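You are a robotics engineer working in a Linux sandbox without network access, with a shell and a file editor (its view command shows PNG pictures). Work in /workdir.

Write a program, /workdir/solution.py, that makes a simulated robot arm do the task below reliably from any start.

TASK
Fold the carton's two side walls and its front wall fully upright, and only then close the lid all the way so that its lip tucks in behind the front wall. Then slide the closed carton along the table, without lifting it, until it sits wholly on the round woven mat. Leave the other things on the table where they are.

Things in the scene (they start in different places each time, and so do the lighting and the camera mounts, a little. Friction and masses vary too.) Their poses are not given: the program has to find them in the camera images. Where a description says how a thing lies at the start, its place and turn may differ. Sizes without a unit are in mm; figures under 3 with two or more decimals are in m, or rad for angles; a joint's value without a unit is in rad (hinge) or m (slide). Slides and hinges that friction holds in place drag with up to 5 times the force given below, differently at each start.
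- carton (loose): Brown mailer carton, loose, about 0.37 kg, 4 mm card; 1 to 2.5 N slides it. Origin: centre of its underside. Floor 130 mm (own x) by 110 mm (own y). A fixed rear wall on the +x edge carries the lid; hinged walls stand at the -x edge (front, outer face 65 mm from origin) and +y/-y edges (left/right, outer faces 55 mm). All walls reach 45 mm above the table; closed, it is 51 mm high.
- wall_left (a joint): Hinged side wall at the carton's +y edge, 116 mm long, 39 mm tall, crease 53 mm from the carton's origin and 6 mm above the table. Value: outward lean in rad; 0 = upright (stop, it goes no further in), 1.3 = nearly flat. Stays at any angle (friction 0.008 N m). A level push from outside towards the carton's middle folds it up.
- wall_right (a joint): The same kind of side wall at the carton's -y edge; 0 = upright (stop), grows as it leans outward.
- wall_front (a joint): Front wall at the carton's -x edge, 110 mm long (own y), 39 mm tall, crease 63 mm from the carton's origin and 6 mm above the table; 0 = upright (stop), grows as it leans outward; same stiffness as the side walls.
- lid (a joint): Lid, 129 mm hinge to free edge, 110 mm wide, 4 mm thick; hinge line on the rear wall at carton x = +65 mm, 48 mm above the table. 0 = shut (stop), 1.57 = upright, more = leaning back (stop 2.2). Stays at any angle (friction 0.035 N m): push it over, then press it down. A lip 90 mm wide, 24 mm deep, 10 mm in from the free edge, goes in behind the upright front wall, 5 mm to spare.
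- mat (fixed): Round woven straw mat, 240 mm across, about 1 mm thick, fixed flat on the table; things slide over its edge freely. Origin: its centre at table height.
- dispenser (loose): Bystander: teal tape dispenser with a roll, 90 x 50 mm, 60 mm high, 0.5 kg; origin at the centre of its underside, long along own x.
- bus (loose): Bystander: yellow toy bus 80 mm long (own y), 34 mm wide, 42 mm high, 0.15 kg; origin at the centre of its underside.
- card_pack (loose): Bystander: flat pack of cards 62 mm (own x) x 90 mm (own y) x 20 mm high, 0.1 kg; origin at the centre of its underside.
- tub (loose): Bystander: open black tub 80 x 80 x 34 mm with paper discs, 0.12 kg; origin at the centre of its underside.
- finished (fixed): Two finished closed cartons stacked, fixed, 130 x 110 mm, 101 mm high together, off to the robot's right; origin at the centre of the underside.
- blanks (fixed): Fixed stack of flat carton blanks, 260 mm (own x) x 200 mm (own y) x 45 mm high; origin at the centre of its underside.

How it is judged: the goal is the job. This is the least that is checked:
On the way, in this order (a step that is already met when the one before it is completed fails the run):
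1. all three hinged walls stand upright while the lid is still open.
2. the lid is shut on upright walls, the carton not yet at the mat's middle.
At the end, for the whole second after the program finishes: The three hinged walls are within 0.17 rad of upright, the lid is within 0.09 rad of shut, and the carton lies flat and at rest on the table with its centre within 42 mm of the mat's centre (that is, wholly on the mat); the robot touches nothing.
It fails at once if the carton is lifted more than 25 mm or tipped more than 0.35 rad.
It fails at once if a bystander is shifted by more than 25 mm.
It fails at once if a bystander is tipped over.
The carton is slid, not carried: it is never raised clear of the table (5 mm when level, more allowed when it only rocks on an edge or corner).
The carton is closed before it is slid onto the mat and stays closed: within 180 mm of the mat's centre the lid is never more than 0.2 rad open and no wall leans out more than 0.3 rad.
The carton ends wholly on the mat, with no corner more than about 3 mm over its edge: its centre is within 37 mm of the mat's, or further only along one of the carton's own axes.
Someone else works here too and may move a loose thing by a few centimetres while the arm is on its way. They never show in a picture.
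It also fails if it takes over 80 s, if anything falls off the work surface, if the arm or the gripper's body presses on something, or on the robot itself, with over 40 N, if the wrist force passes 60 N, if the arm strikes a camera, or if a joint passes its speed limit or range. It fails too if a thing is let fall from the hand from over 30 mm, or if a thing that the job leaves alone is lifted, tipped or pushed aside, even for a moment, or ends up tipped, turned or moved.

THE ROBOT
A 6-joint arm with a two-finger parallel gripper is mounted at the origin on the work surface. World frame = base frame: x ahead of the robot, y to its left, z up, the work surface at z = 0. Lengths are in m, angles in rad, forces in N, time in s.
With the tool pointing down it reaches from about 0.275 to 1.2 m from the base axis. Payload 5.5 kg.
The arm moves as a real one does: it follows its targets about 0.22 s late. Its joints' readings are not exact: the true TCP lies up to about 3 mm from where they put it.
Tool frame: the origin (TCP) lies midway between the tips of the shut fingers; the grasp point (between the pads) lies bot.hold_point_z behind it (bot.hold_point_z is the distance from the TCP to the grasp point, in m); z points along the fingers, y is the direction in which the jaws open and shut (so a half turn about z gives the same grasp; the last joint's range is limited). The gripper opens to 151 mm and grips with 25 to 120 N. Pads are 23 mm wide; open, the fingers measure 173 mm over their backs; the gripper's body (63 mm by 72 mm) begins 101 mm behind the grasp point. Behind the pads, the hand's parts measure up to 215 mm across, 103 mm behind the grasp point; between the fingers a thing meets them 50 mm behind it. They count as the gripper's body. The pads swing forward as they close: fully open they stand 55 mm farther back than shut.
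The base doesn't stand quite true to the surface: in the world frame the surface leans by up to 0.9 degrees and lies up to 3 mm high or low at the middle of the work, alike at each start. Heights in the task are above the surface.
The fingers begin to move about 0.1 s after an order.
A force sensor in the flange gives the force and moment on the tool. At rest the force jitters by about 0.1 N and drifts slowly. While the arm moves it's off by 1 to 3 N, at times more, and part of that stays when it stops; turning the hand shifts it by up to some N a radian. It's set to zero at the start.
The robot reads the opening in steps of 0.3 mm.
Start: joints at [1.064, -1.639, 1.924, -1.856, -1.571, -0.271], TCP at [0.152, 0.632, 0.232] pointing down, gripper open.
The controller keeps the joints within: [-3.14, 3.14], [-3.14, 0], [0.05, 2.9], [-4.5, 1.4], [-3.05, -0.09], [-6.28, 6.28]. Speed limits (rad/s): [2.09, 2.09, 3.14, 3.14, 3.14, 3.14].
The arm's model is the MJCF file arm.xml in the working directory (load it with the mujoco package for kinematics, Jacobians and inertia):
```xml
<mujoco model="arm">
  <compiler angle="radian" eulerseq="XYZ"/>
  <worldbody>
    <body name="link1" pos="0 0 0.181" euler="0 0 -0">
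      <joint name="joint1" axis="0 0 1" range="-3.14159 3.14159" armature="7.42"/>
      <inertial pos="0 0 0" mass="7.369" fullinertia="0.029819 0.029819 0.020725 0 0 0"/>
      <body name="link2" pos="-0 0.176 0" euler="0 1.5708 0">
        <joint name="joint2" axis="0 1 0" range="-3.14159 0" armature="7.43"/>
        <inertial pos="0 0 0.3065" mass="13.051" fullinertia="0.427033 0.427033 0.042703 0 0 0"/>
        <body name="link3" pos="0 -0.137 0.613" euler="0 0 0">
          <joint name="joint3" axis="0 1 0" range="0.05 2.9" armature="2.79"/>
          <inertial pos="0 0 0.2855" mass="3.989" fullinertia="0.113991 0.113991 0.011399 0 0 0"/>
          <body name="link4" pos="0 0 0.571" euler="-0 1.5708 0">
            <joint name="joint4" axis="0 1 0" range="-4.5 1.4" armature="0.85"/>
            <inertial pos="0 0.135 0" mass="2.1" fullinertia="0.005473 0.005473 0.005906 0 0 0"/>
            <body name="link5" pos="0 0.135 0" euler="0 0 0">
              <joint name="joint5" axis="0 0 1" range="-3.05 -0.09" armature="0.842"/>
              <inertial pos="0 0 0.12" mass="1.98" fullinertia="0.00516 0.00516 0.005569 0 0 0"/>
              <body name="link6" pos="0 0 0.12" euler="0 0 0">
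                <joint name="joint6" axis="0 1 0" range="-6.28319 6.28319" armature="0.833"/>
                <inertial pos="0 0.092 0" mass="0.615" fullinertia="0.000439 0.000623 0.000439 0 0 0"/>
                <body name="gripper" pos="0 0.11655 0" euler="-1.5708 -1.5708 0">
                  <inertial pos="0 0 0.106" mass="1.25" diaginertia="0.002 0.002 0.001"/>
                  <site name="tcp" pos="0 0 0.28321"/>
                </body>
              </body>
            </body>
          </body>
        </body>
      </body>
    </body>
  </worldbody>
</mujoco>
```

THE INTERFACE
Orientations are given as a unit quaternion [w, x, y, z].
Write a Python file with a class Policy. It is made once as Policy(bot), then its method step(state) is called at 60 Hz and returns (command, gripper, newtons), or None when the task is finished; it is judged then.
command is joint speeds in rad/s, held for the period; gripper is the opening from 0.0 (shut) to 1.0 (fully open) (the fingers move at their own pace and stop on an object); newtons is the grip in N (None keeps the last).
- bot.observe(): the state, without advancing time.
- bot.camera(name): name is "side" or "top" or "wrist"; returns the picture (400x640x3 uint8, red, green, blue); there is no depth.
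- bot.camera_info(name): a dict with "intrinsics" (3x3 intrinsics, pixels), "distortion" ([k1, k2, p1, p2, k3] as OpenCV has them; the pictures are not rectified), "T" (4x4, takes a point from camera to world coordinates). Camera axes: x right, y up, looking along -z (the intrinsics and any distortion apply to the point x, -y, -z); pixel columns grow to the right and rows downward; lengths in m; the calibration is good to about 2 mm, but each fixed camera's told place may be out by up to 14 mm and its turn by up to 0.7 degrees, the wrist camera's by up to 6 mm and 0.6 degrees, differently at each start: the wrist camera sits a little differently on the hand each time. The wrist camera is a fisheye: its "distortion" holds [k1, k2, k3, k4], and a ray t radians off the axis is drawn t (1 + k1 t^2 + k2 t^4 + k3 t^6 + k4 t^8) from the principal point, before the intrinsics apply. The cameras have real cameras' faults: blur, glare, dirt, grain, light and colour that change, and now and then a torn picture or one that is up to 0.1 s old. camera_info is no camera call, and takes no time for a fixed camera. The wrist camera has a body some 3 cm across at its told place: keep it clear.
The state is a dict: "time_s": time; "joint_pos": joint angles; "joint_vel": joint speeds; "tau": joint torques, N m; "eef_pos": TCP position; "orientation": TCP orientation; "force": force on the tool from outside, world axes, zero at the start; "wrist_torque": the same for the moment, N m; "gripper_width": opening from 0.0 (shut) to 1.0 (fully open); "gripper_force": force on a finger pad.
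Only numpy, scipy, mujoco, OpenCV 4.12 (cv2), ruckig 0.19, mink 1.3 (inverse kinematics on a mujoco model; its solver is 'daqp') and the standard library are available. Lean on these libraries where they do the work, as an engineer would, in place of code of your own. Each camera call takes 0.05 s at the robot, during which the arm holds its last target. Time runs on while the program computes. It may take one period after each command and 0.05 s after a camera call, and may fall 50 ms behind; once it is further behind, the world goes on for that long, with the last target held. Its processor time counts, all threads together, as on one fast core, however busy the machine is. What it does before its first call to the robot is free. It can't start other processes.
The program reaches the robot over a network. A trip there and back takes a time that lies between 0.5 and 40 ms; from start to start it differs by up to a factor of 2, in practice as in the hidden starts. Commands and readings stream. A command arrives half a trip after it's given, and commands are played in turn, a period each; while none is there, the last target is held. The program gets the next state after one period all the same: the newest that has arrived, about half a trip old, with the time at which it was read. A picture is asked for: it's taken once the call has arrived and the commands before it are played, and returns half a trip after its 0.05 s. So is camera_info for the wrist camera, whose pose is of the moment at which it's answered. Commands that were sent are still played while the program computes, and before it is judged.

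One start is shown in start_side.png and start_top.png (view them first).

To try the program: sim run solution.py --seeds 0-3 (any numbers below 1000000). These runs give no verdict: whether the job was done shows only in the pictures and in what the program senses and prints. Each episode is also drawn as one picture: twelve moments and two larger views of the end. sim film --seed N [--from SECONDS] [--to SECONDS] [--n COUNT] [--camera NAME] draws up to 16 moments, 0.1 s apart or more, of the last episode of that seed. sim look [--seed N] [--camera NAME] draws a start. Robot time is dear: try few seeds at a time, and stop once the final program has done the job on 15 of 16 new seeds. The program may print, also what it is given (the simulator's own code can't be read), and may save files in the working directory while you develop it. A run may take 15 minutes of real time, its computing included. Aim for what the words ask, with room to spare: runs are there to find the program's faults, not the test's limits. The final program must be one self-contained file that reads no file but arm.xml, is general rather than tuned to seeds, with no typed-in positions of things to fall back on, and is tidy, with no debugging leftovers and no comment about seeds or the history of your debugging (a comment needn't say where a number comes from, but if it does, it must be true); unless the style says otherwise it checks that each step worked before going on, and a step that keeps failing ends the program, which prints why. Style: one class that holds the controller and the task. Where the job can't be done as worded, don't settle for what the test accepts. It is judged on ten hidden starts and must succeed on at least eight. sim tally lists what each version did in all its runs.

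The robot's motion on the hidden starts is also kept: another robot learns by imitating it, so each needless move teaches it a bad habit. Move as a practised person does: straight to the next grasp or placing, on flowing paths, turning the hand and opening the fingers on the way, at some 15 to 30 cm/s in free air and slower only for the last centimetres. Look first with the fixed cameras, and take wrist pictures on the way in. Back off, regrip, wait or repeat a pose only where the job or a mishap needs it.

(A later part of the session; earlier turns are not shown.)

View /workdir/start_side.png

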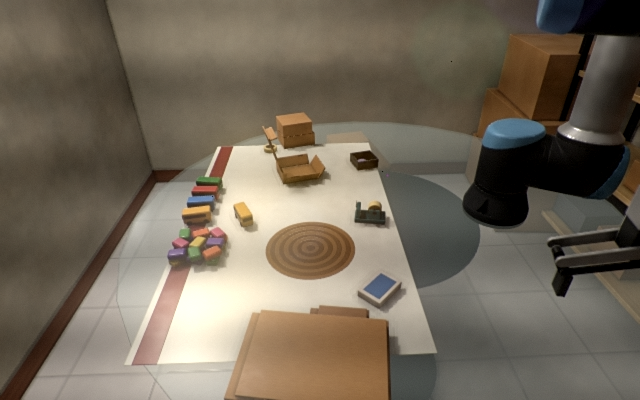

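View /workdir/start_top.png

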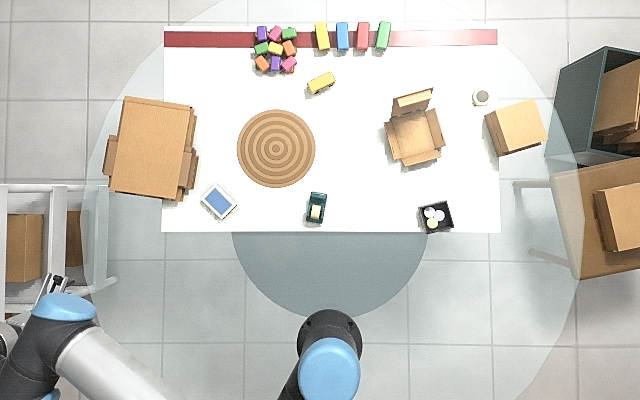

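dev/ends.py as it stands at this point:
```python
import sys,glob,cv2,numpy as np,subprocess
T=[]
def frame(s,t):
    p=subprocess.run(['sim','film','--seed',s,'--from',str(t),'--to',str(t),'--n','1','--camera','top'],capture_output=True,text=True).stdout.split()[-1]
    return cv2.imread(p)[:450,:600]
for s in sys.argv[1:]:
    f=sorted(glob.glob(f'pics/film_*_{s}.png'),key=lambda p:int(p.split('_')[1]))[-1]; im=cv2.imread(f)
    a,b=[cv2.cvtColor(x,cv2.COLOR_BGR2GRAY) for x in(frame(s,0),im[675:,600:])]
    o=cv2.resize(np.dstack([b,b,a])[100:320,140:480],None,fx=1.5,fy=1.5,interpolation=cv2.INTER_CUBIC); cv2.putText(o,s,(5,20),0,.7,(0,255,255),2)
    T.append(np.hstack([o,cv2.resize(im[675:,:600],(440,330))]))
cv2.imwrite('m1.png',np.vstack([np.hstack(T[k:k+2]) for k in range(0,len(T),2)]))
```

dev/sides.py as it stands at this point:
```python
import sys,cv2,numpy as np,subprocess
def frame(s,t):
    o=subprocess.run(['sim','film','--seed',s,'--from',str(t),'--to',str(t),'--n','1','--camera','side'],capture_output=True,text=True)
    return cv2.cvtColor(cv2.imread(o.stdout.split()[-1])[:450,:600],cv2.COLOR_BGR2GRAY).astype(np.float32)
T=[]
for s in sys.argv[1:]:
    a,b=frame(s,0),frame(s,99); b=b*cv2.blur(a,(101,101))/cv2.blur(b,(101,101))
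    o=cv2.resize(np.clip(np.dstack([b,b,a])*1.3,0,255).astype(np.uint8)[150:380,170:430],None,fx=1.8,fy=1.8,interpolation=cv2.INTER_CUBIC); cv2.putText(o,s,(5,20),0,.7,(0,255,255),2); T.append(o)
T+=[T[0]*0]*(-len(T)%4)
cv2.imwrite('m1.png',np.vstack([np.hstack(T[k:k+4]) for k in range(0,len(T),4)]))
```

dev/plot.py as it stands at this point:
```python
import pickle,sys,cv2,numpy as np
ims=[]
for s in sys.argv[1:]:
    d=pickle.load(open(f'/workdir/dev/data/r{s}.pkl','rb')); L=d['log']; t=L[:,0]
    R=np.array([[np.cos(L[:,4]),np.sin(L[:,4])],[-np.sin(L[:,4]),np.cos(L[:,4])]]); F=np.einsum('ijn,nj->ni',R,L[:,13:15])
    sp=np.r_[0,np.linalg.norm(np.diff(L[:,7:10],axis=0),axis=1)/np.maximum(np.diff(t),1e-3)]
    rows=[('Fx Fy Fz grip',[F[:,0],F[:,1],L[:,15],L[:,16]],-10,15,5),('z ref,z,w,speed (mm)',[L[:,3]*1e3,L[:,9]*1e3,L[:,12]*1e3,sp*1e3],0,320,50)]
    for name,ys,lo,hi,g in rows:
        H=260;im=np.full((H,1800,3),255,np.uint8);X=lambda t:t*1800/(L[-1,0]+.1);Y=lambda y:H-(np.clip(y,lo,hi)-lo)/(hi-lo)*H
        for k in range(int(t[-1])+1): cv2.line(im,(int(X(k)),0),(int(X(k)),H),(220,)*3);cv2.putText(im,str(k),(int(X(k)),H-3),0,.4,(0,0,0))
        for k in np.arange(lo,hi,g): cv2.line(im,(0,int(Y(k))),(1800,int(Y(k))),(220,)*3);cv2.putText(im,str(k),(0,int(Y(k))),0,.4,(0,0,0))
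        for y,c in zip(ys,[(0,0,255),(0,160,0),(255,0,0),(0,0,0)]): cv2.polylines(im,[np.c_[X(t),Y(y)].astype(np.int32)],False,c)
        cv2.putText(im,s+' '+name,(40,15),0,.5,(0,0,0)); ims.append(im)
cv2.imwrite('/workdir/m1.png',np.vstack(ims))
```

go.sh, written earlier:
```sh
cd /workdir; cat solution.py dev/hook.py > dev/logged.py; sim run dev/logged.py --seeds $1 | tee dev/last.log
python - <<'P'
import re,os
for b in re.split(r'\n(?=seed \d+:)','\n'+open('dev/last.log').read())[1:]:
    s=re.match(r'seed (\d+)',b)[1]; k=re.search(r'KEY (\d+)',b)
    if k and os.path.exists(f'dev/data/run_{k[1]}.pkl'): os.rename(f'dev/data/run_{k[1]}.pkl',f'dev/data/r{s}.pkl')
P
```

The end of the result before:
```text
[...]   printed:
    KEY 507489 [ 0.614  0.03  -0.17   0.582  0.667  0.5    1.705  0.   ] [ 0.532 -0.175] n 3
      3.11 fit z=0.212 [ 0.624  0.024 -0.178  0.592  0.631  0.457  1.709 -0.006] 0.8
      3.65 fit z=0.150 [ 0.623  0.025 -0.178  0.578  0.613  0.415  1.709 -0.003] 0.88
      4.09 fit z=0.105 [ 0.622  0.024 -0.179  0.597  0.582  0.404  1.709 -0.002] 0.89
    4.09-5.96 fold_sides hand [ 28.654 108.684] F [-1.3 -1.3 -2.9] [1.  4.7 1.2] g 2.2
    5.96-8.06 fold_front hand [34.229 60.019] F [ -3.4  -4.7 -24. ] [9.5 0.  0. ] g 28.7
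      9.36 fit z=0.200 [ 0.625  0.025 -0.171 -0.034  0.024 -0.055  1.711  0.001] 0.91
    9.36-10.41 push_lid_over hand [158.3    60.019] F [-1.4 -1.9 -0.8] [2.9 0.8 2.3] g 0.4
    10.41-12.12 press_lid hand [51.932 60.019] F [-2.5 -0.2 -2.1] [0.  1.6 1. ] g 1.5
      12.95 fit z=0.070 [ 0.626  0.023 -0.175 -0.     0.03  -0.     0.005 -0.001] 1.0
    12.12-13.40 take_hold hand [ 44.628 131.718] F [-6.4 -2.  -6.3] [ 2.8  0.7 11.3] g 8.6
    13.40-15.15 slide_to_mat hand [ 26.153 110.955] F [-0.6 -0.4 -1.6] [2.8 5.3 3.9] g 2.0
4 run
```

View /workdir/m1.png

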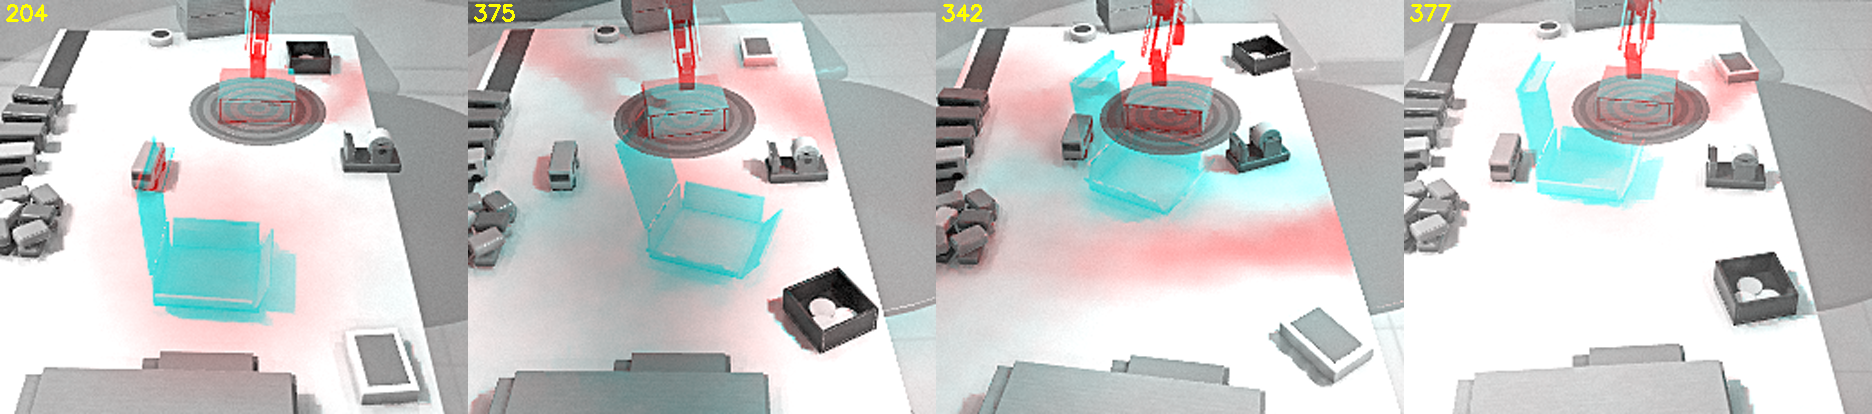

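```bash
cd /workdir; md5sum solution.py; for r in 500-503 504-507; do sim run solution.py --seeds $r | grep -v drawn; done; python dev/ends.py $(seq 500 507) 204 377; cp m1.png m2.png; python dev/sides.py $(seq 500 507)
```

View /workdir/m2.png

View /workdir/m1.png

```text
dc518bf75de8c1ff593794ca0d31a90b  solution.py
seed 500: ran (18.13 s, 0.17 s of it while the program computed)
  peaks (forces smoothed over 0.04 s; joint_speed as a share of its limit): {'wrist_N': 16.64, 'joint_speed': 0.48}; upsets: ['carton was moved 22 mm at 3.0 s']
seed 501: ran (17.38 s, 0.12 s of it while the program computed)
  peaks (forces smoothed over 0.04 s; joint_speed as a share of its limit): {'wrist_N': 16.6, 'joint_speed': 0.5}
seed 502: ran (18.42 s, 0.12 s of it while the program computed)
  peaks (forces smoothed over 0.04 s; joint_speed as a share of its limit): {'wrist_N': 16.47, 'joint_speed': 0.48}; upsets: ['carton was moved 20 mm at 2.8 s']
seed 503: ran (19.03 s, 0.17 s of it while the program computed)
  peaks (forces smoothed over 0.04 s; joint_speed as a share of its limit): {'wrist_N': 16.62, 'joint_speed': 0.47}
4 run
seed 504: ran (19.17 s, 0.36 s of it while the program computed)
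  peaks (forces smoothed over 0.04 s; joint_speed as a share of its limit): {'wrist_N': 14.88, 'joint_speed': 0.4}
seed 505: ran (19.58 s, 0.11 s of it while the program computed)
  peaks (forces smoothed over 0.04 s; joint_speed as a share of its limit): {'wrist_N': 17.11, 'joint_speed': 0.43}
seed 506: ran (18.14 s, 0.13 s of it while the program computed)
  peaks (forces smoothed over 0.04 s; joint_speed as a share of its limit): {'wrist_N': 14.49, 'joint_speed': 0.42}; upsets: ['carton was moved 34 mm at 2.4 s']
seed 507: ran (17.77 s, 0.13 s of it while the program computed)
  peaks (forces smoothed over 0.04 s; joint_speed as a share of its limit): {'wrist_N': 17.12, 'joint_speed': 0.53}
4 run
```

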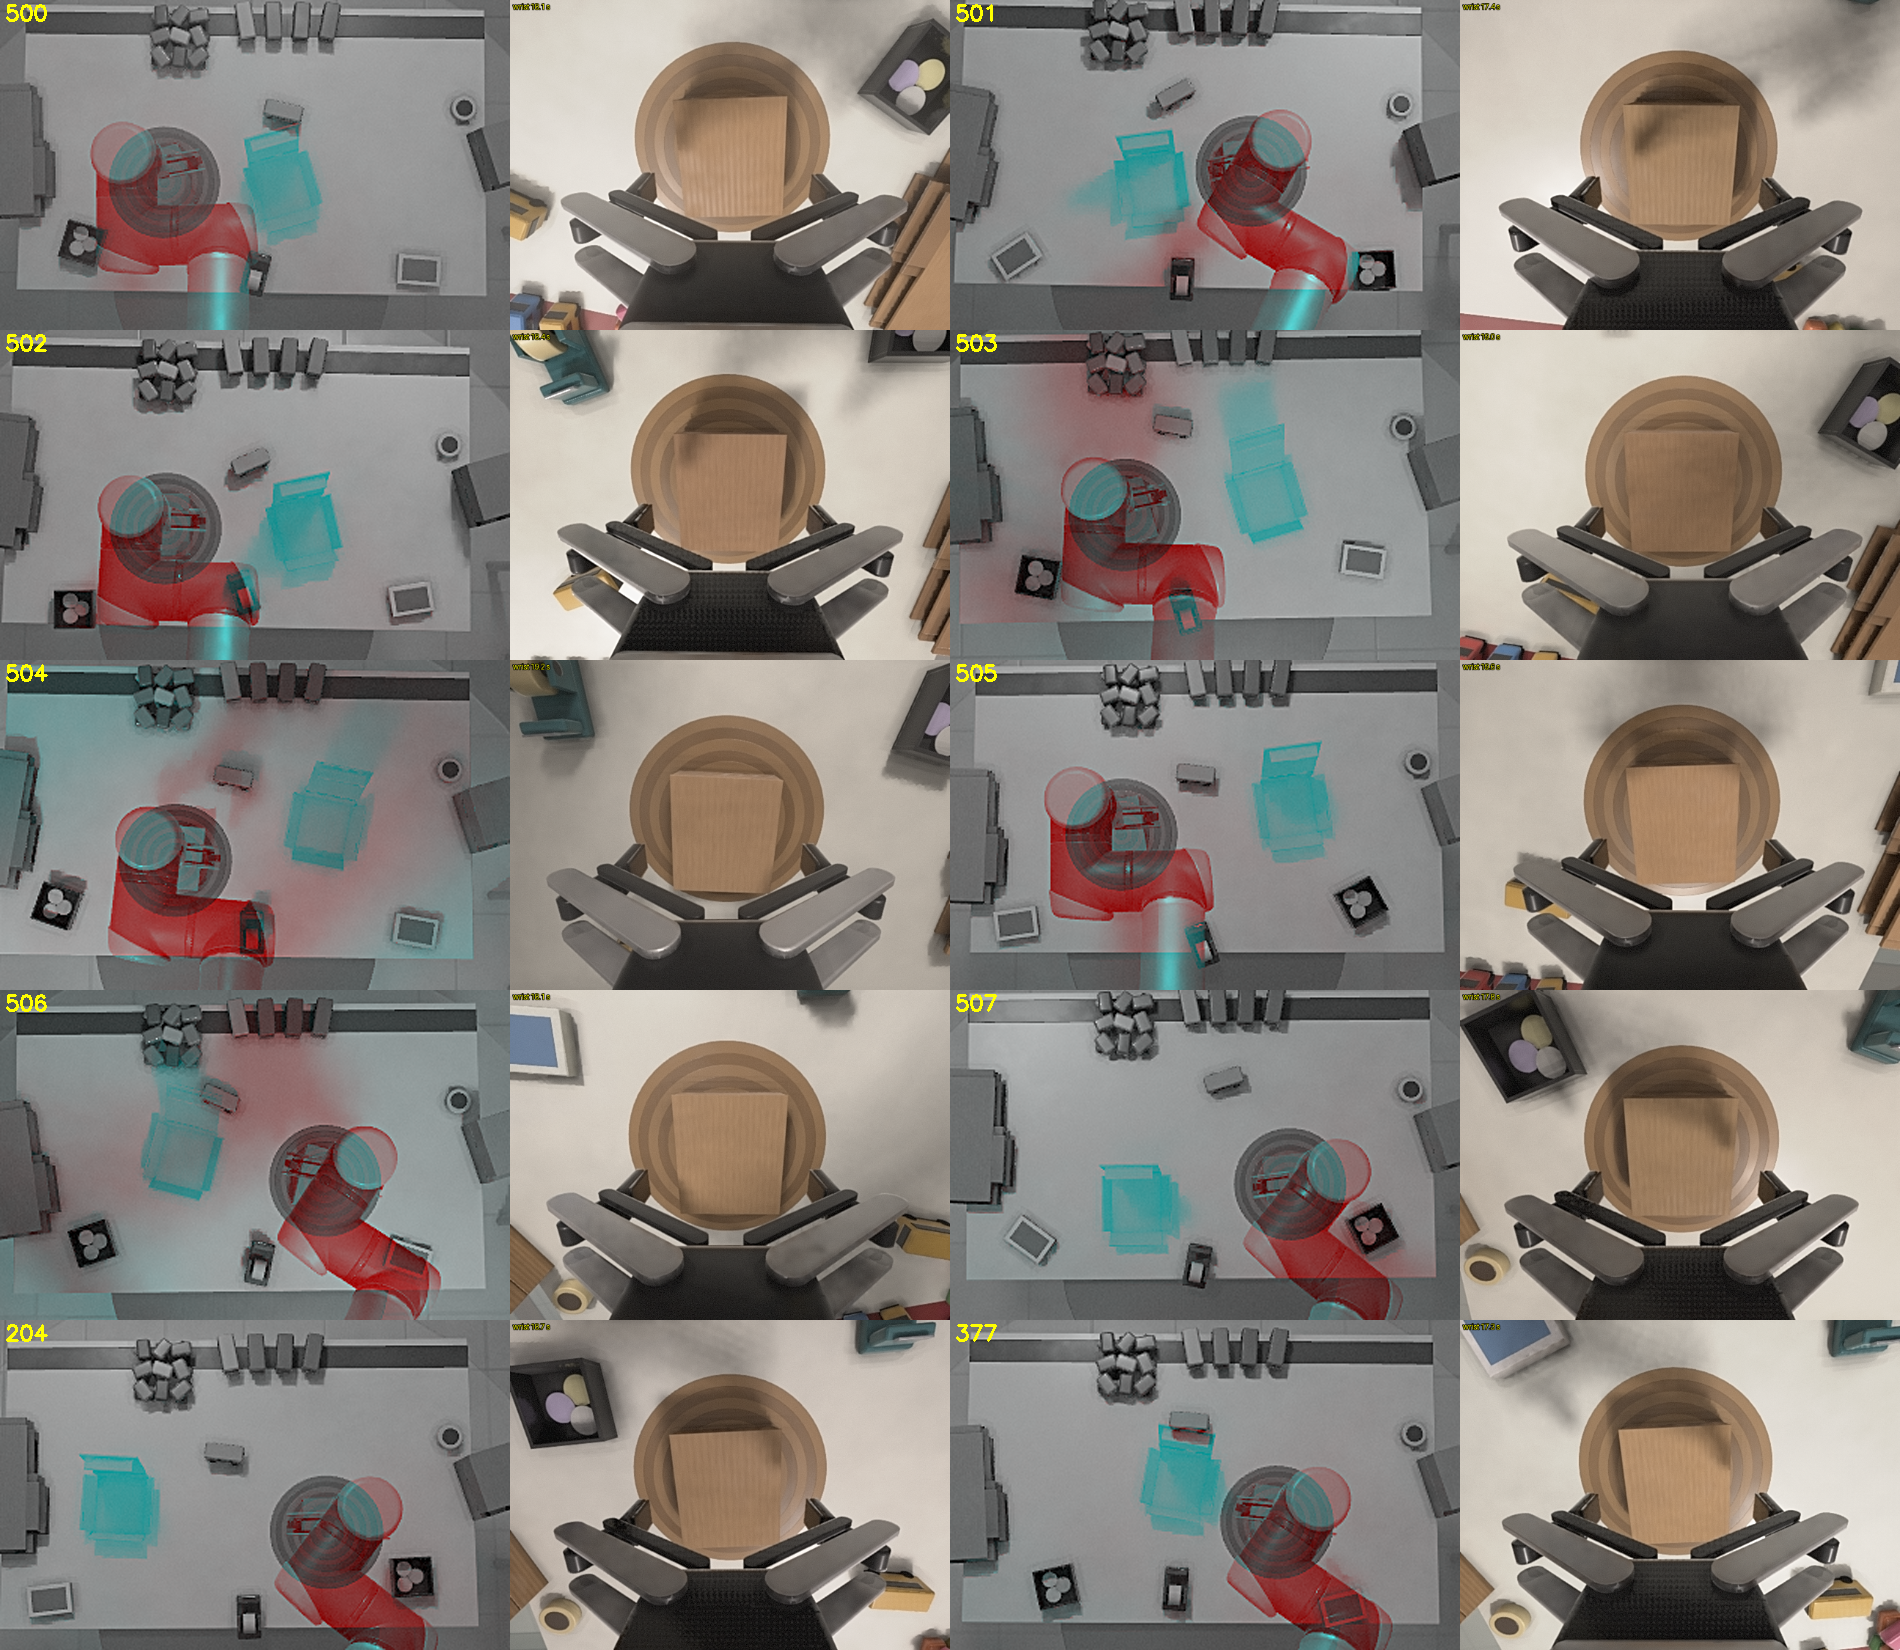

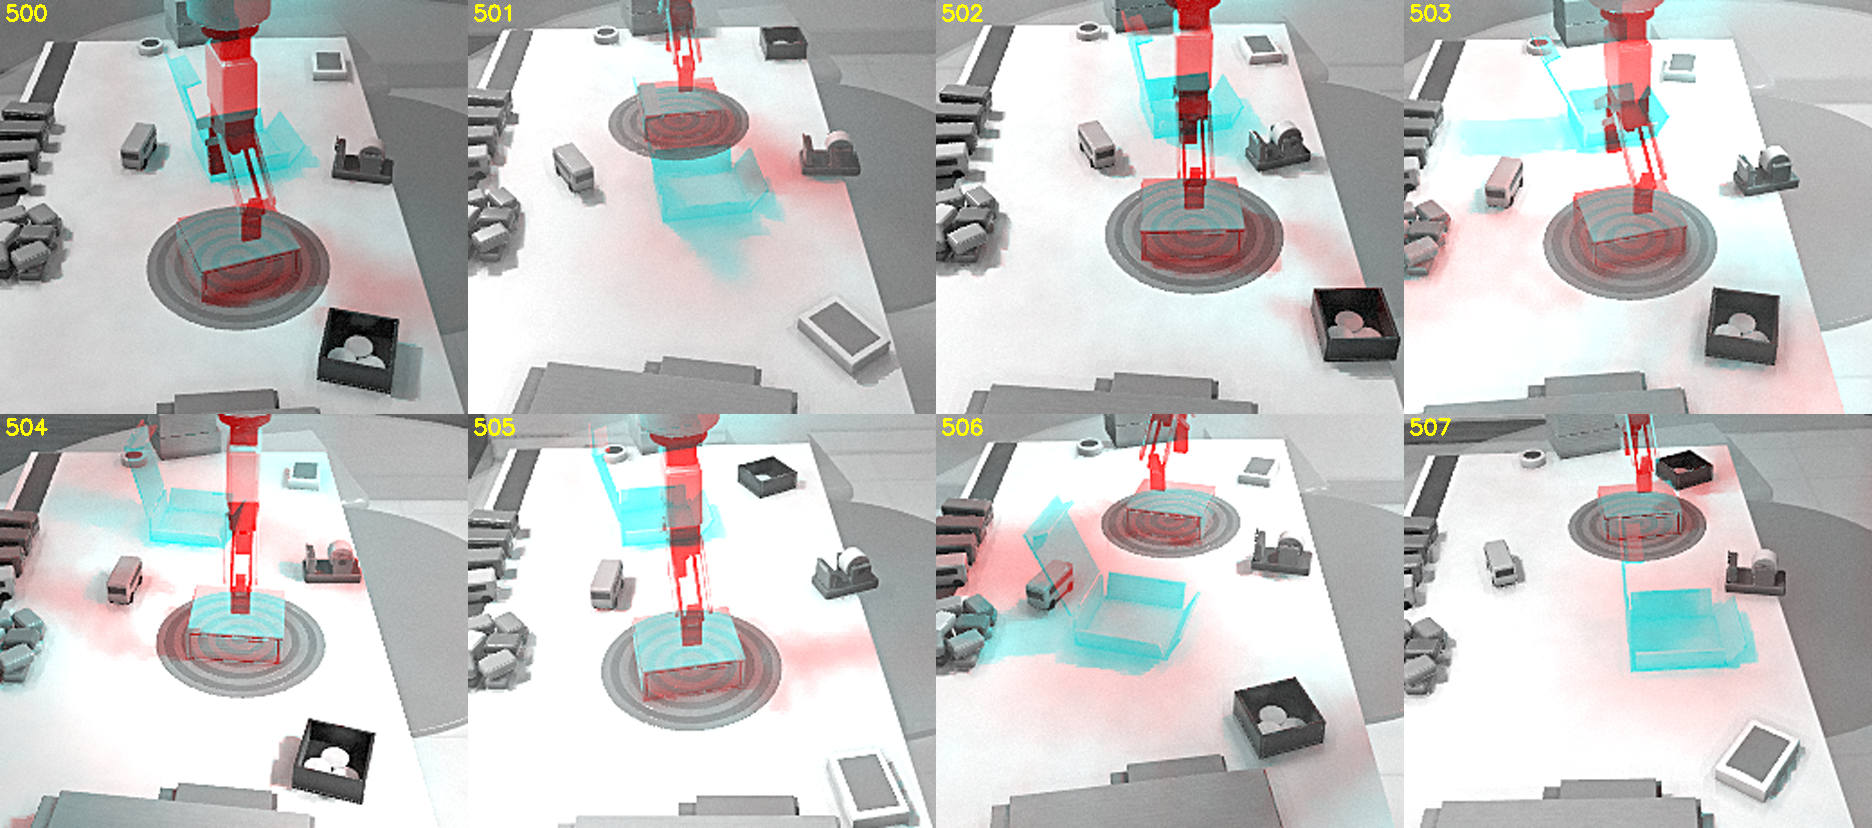

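```bash
cd /workdir; for r in 508-511 512-515; do sim run solution.py --seeds $r | grep -v drawn; done; python dev/ends.py $(seq 508 515); cp m1.png m2.png; python dev/sides.py $(seq 508 515); md5sum solution.py; sim tally | tail -30
```

View /workdir/m2.png

View /workdir/m1.png

```text
seed 508: ran (18.08 s, 0.46 s of it while the program computed)
  peaks (forces smoothed over 0.04 s; joint_speed as a share of its limit): {'wrist_N': 15.19, 'joint_speed': 0.46}; upsets: ['carton was moved 34 mm at 3.2 s']
seed 509: ran (19.26 s, 0.3 s of it while the program computed)
  peaks (forces smoothed over 0.04 s; joint_speed as a share of its limit): {'wrist_N': 16.1, 'joint_speed': 0.45}
seed 510: ran (19.09 s, 0.54 s of it while the program computed)
  peaks (forces smoothed over 0.04 s; joint_speed as a share of its limit): {'wrist_N': 15.73, 'joint_speed': 0.49}
seed 511: ran (18.18 s, 0.24 s of it while the program computed)
  peaks (forces smoothed over 0.04 s; joint_speed as a share of its limit): {'wrist_N': 16.94, 'joint_speed': 0.6}
4 run
seed 512: ran (18.0 s, 0.1 s of it while the program computed)
  peaks (forces smoothed over 0.04 s; joint_speed as a share of its limit): {'wrist_N': 19.1, 'joint_speed': 0.58}
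seed 513: ran (18.76 s, 0.2 s of it while the program computed)
  peaks (forces smoothed over 0.04 s; joint_speed as a share of its limit): {'wrist_N': 16.66, 'joint_speed': 0.49}; upsets: ['carton was moved 31 mm at 2.8 s']
seed 514: ran (18.24 s, 0.28 s of it while the program computed)
  peaks (forces smoothed over 0.04 s; joint_speed as a share of its limit): {'wrist_N': 16.96, 'joint_speed': 0.56}
seed 515: ran (18.17 s, 0.34 s of it while the program computed)
  peaks (forces smoothed over 0.04 s; joint_speed as a share of its limit): {'wrist_N': 16.12, 'joint_speed': 0.5}
4 run
dc518bf75de8c1ff593794ca0d31a90b  solution.py
versions 1-3: 23 runs
version 4, dev/probe1.py: 1 runs, on seeds 8; peak wrist force 3 N, highest fall 0 mm, largest shift of a thing to be left alone 0 mm
version 5, dev/logged.py: 6 runs, on seeds 8-9,13,15,21,28; peak wrist force 62 N, highest fall 0 mm, largest shift of a thing to be left alone 0 mm
version 6, dev/logged.py: 4 runs, on seeds 8,18,21,25; peak wrist force 21 N, highest fall 0 mm, largest shift of a thing to be left alone 0 mm
version 7, dev/logged.py: 4 runs, on seeds 11,20,23,26; peak wrist force 18 N, highest fall 0 mm, largest shift of a thing to be left alone 0 mm
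version 8, dev/forced.py: 1 runs, on seeds 23; peak wrist force 16 N, highest fall 0 mm, largest shift of a thing to be left alone 0 mm
version 9, solution.py: 10 runs, on seeds 100-109; peak wrist force 19 N, highest fall 0 mm, largest shift of a thing to be left alone 66 mm
version 10, dev/logged.py: 1 runs, on seeds 108; peak wrist force 15 N, highest fall 0 mm, largest shift of a thing to be left alone 67 mm
version 11, solution.py: 4 runs, on seeds 11,20,22,108; peak wrist force 21 N, highest fall 0 mm, largest shift of a thing to be left alone 0 mm
version 12, dev/logged.py: 2 runs, on seeds 15,20; peak wrist force 21 N, highest fall 0 mm, largest shift of a thing to be left alone 0 mm
version 13, solution.py: 8 runs, on seeds 200-207; peak wrist force 21 N, highest fall 0 mm, largest shift of a thing to be left alone 0 mm
version 14, dev/logged.py: 4 runs, on seeds 204,342,375,377; peak wrist force 16 N, highest fall 0 mm, largest shift of a thing to be left alone 0 mm
version 15, solution.py as it stands: 16 runs, on seeds 500-515; peak wrist force 19 N, highest fall 0 mm, largest shift of a thing to be left alone 0 mm
```

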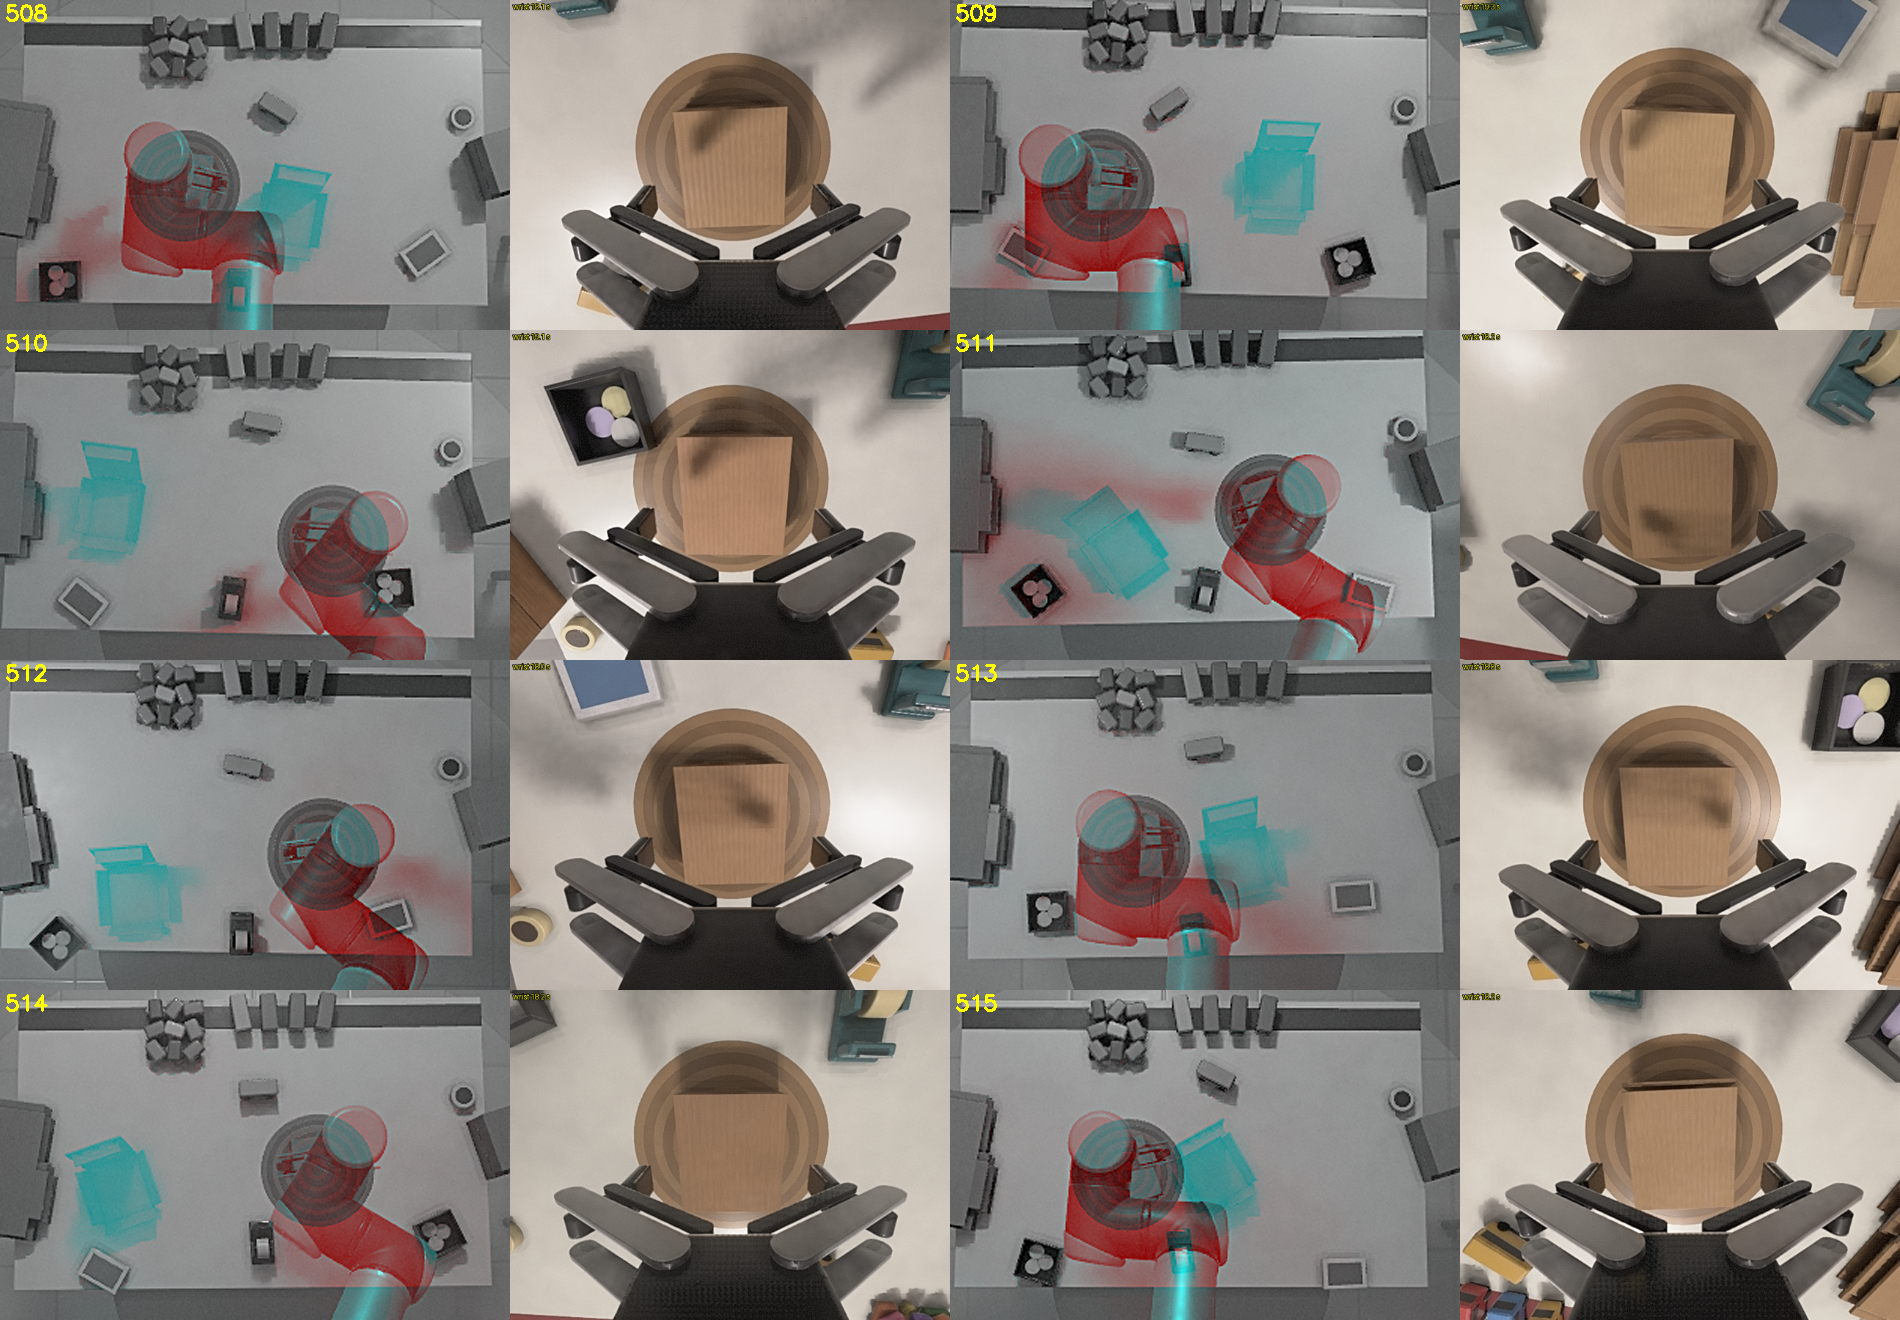

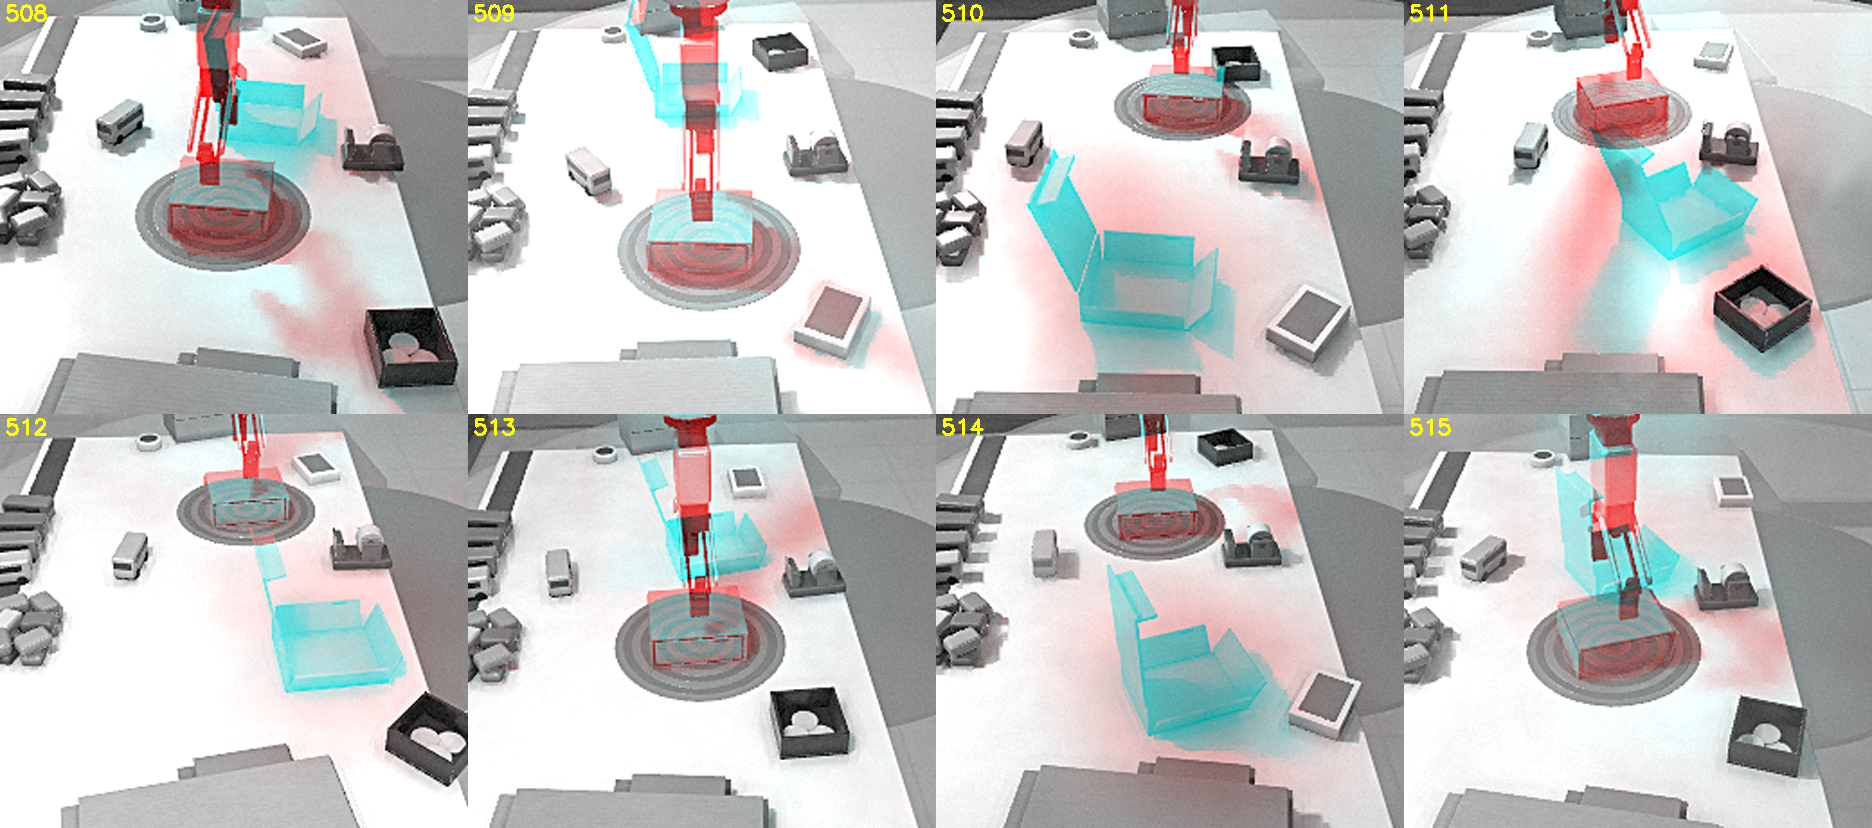

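```bash
cd /workdir; f=$(sim film --seed 515 --from 7.6 --to 14.6 --n 16 --camera wrist | awk '{print $NF}'); cp $f m2.png; bash dev/go.sh 515 | grep -v drawn; python dev/plot.py 515
```

View /workdir/m2.png

View /workdir/m1.png

```text
seed 515: ran (17.82 s, 0.3 s of it while the program computed)
  peaks (forces smoothed over 0.04 s; joint_speed as a share of its limit): {'wrist_N': 16.31, 'joint_speed': 0.5}
  printed:
    KEY 785461 [ 0.571 -0.079  0.514  0.024  0.148  0.014  1.773 -0.   ] [0.581 0.124] n 5
      3.71 fit z=0.212 [ 0.546 -0.054  0.527  0.024  0.391  0.093  1.773  0.013] 0.62
           mat [0.561 0.135] 0.37
      4.22 fit z=0.151 [ 0.54  -0.036  0.506 -0.048  0.389  0.163  1.774 -0.005] 0.48
      4.32 fit z=0.142 [ 0.544 -0.051  0.503  0.107  0.429  0.124  1.773  0.02 ] 0.67
           mat [0.56  0.135] 0.3
      4.76 fit z=0.104 [ 0.545 -0.049  0.511  0.17   0.501  0.124  1.773  0.011] 0.59
      4.86 fit z=0.093 [ 0.546 -0.049  0.503  0.189  0.492  0.153  1.773  0.009] 0.63
           mat [0.56  0.136] 0.28
    4.86-6.19 fold_sides hand [ 28.386 107.711] F [-0.9 -2.3 -1.3] [1.4 1.3 8. ] g 6.9
    6.19-6.56 make_room_in_front hand [ 28.565 107.062] F [  0.    0.  -14.9] [6.2 8.3 0. ] g 29.2
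    6.56-8.46 fold_front hand [34.529 60.019] F [ -0.1  -5.9 -12.7] [3.9 0.2 0.2] g 29.0
      9.74 fit z=0.200 [ 0.551 -0.055  0.486 -0.063 -0.007 -0.064  1.71  -0.001] 0.83
           mat [0.561 0.135] 0.63
      10.93 fit z=0.154 [ 0.553 -0.057  0.496 -0.006  0.001  0.013  1.288 -0.002] 0.82
    9.74-10.93 push_lid_over hand [154.298  60.019] F [-1.4 -1.6 -1.3] [3.2 1.7 1.8] g 0.7
    10.93-12.68 press_lid hand [51.61  60.019] F [-4.  -1.5 -2.3] [0.  1.3 2.8] g 1.7
      13.50 fit z=0.070 [ 0.559 -0.054  0.487 -0.    -0.     0.012 -0.013  0.001] 0.77
    12.68-13.95 take_hold hand [ 43.832 131.718] F [-5.6 -1.  -7.3] [ 3.7  1.9 10.7] g 8.7
           mat [0.559 0.136] 0.42
    13.95-15.66 slide_to_mat hand [ 26.1   110.955] F [-0.6 -4.5 -1.2] [1.3 0.4 3.9] g 2.1
    end 16.52 [ 0.561  0.135  0.1    0.289 -0.     0.132] mat [0.559 0.136] mount [-4.621 -3.417  1.484] max cpu [0.059 0.066 0.069 0.75 ]
1 run
```

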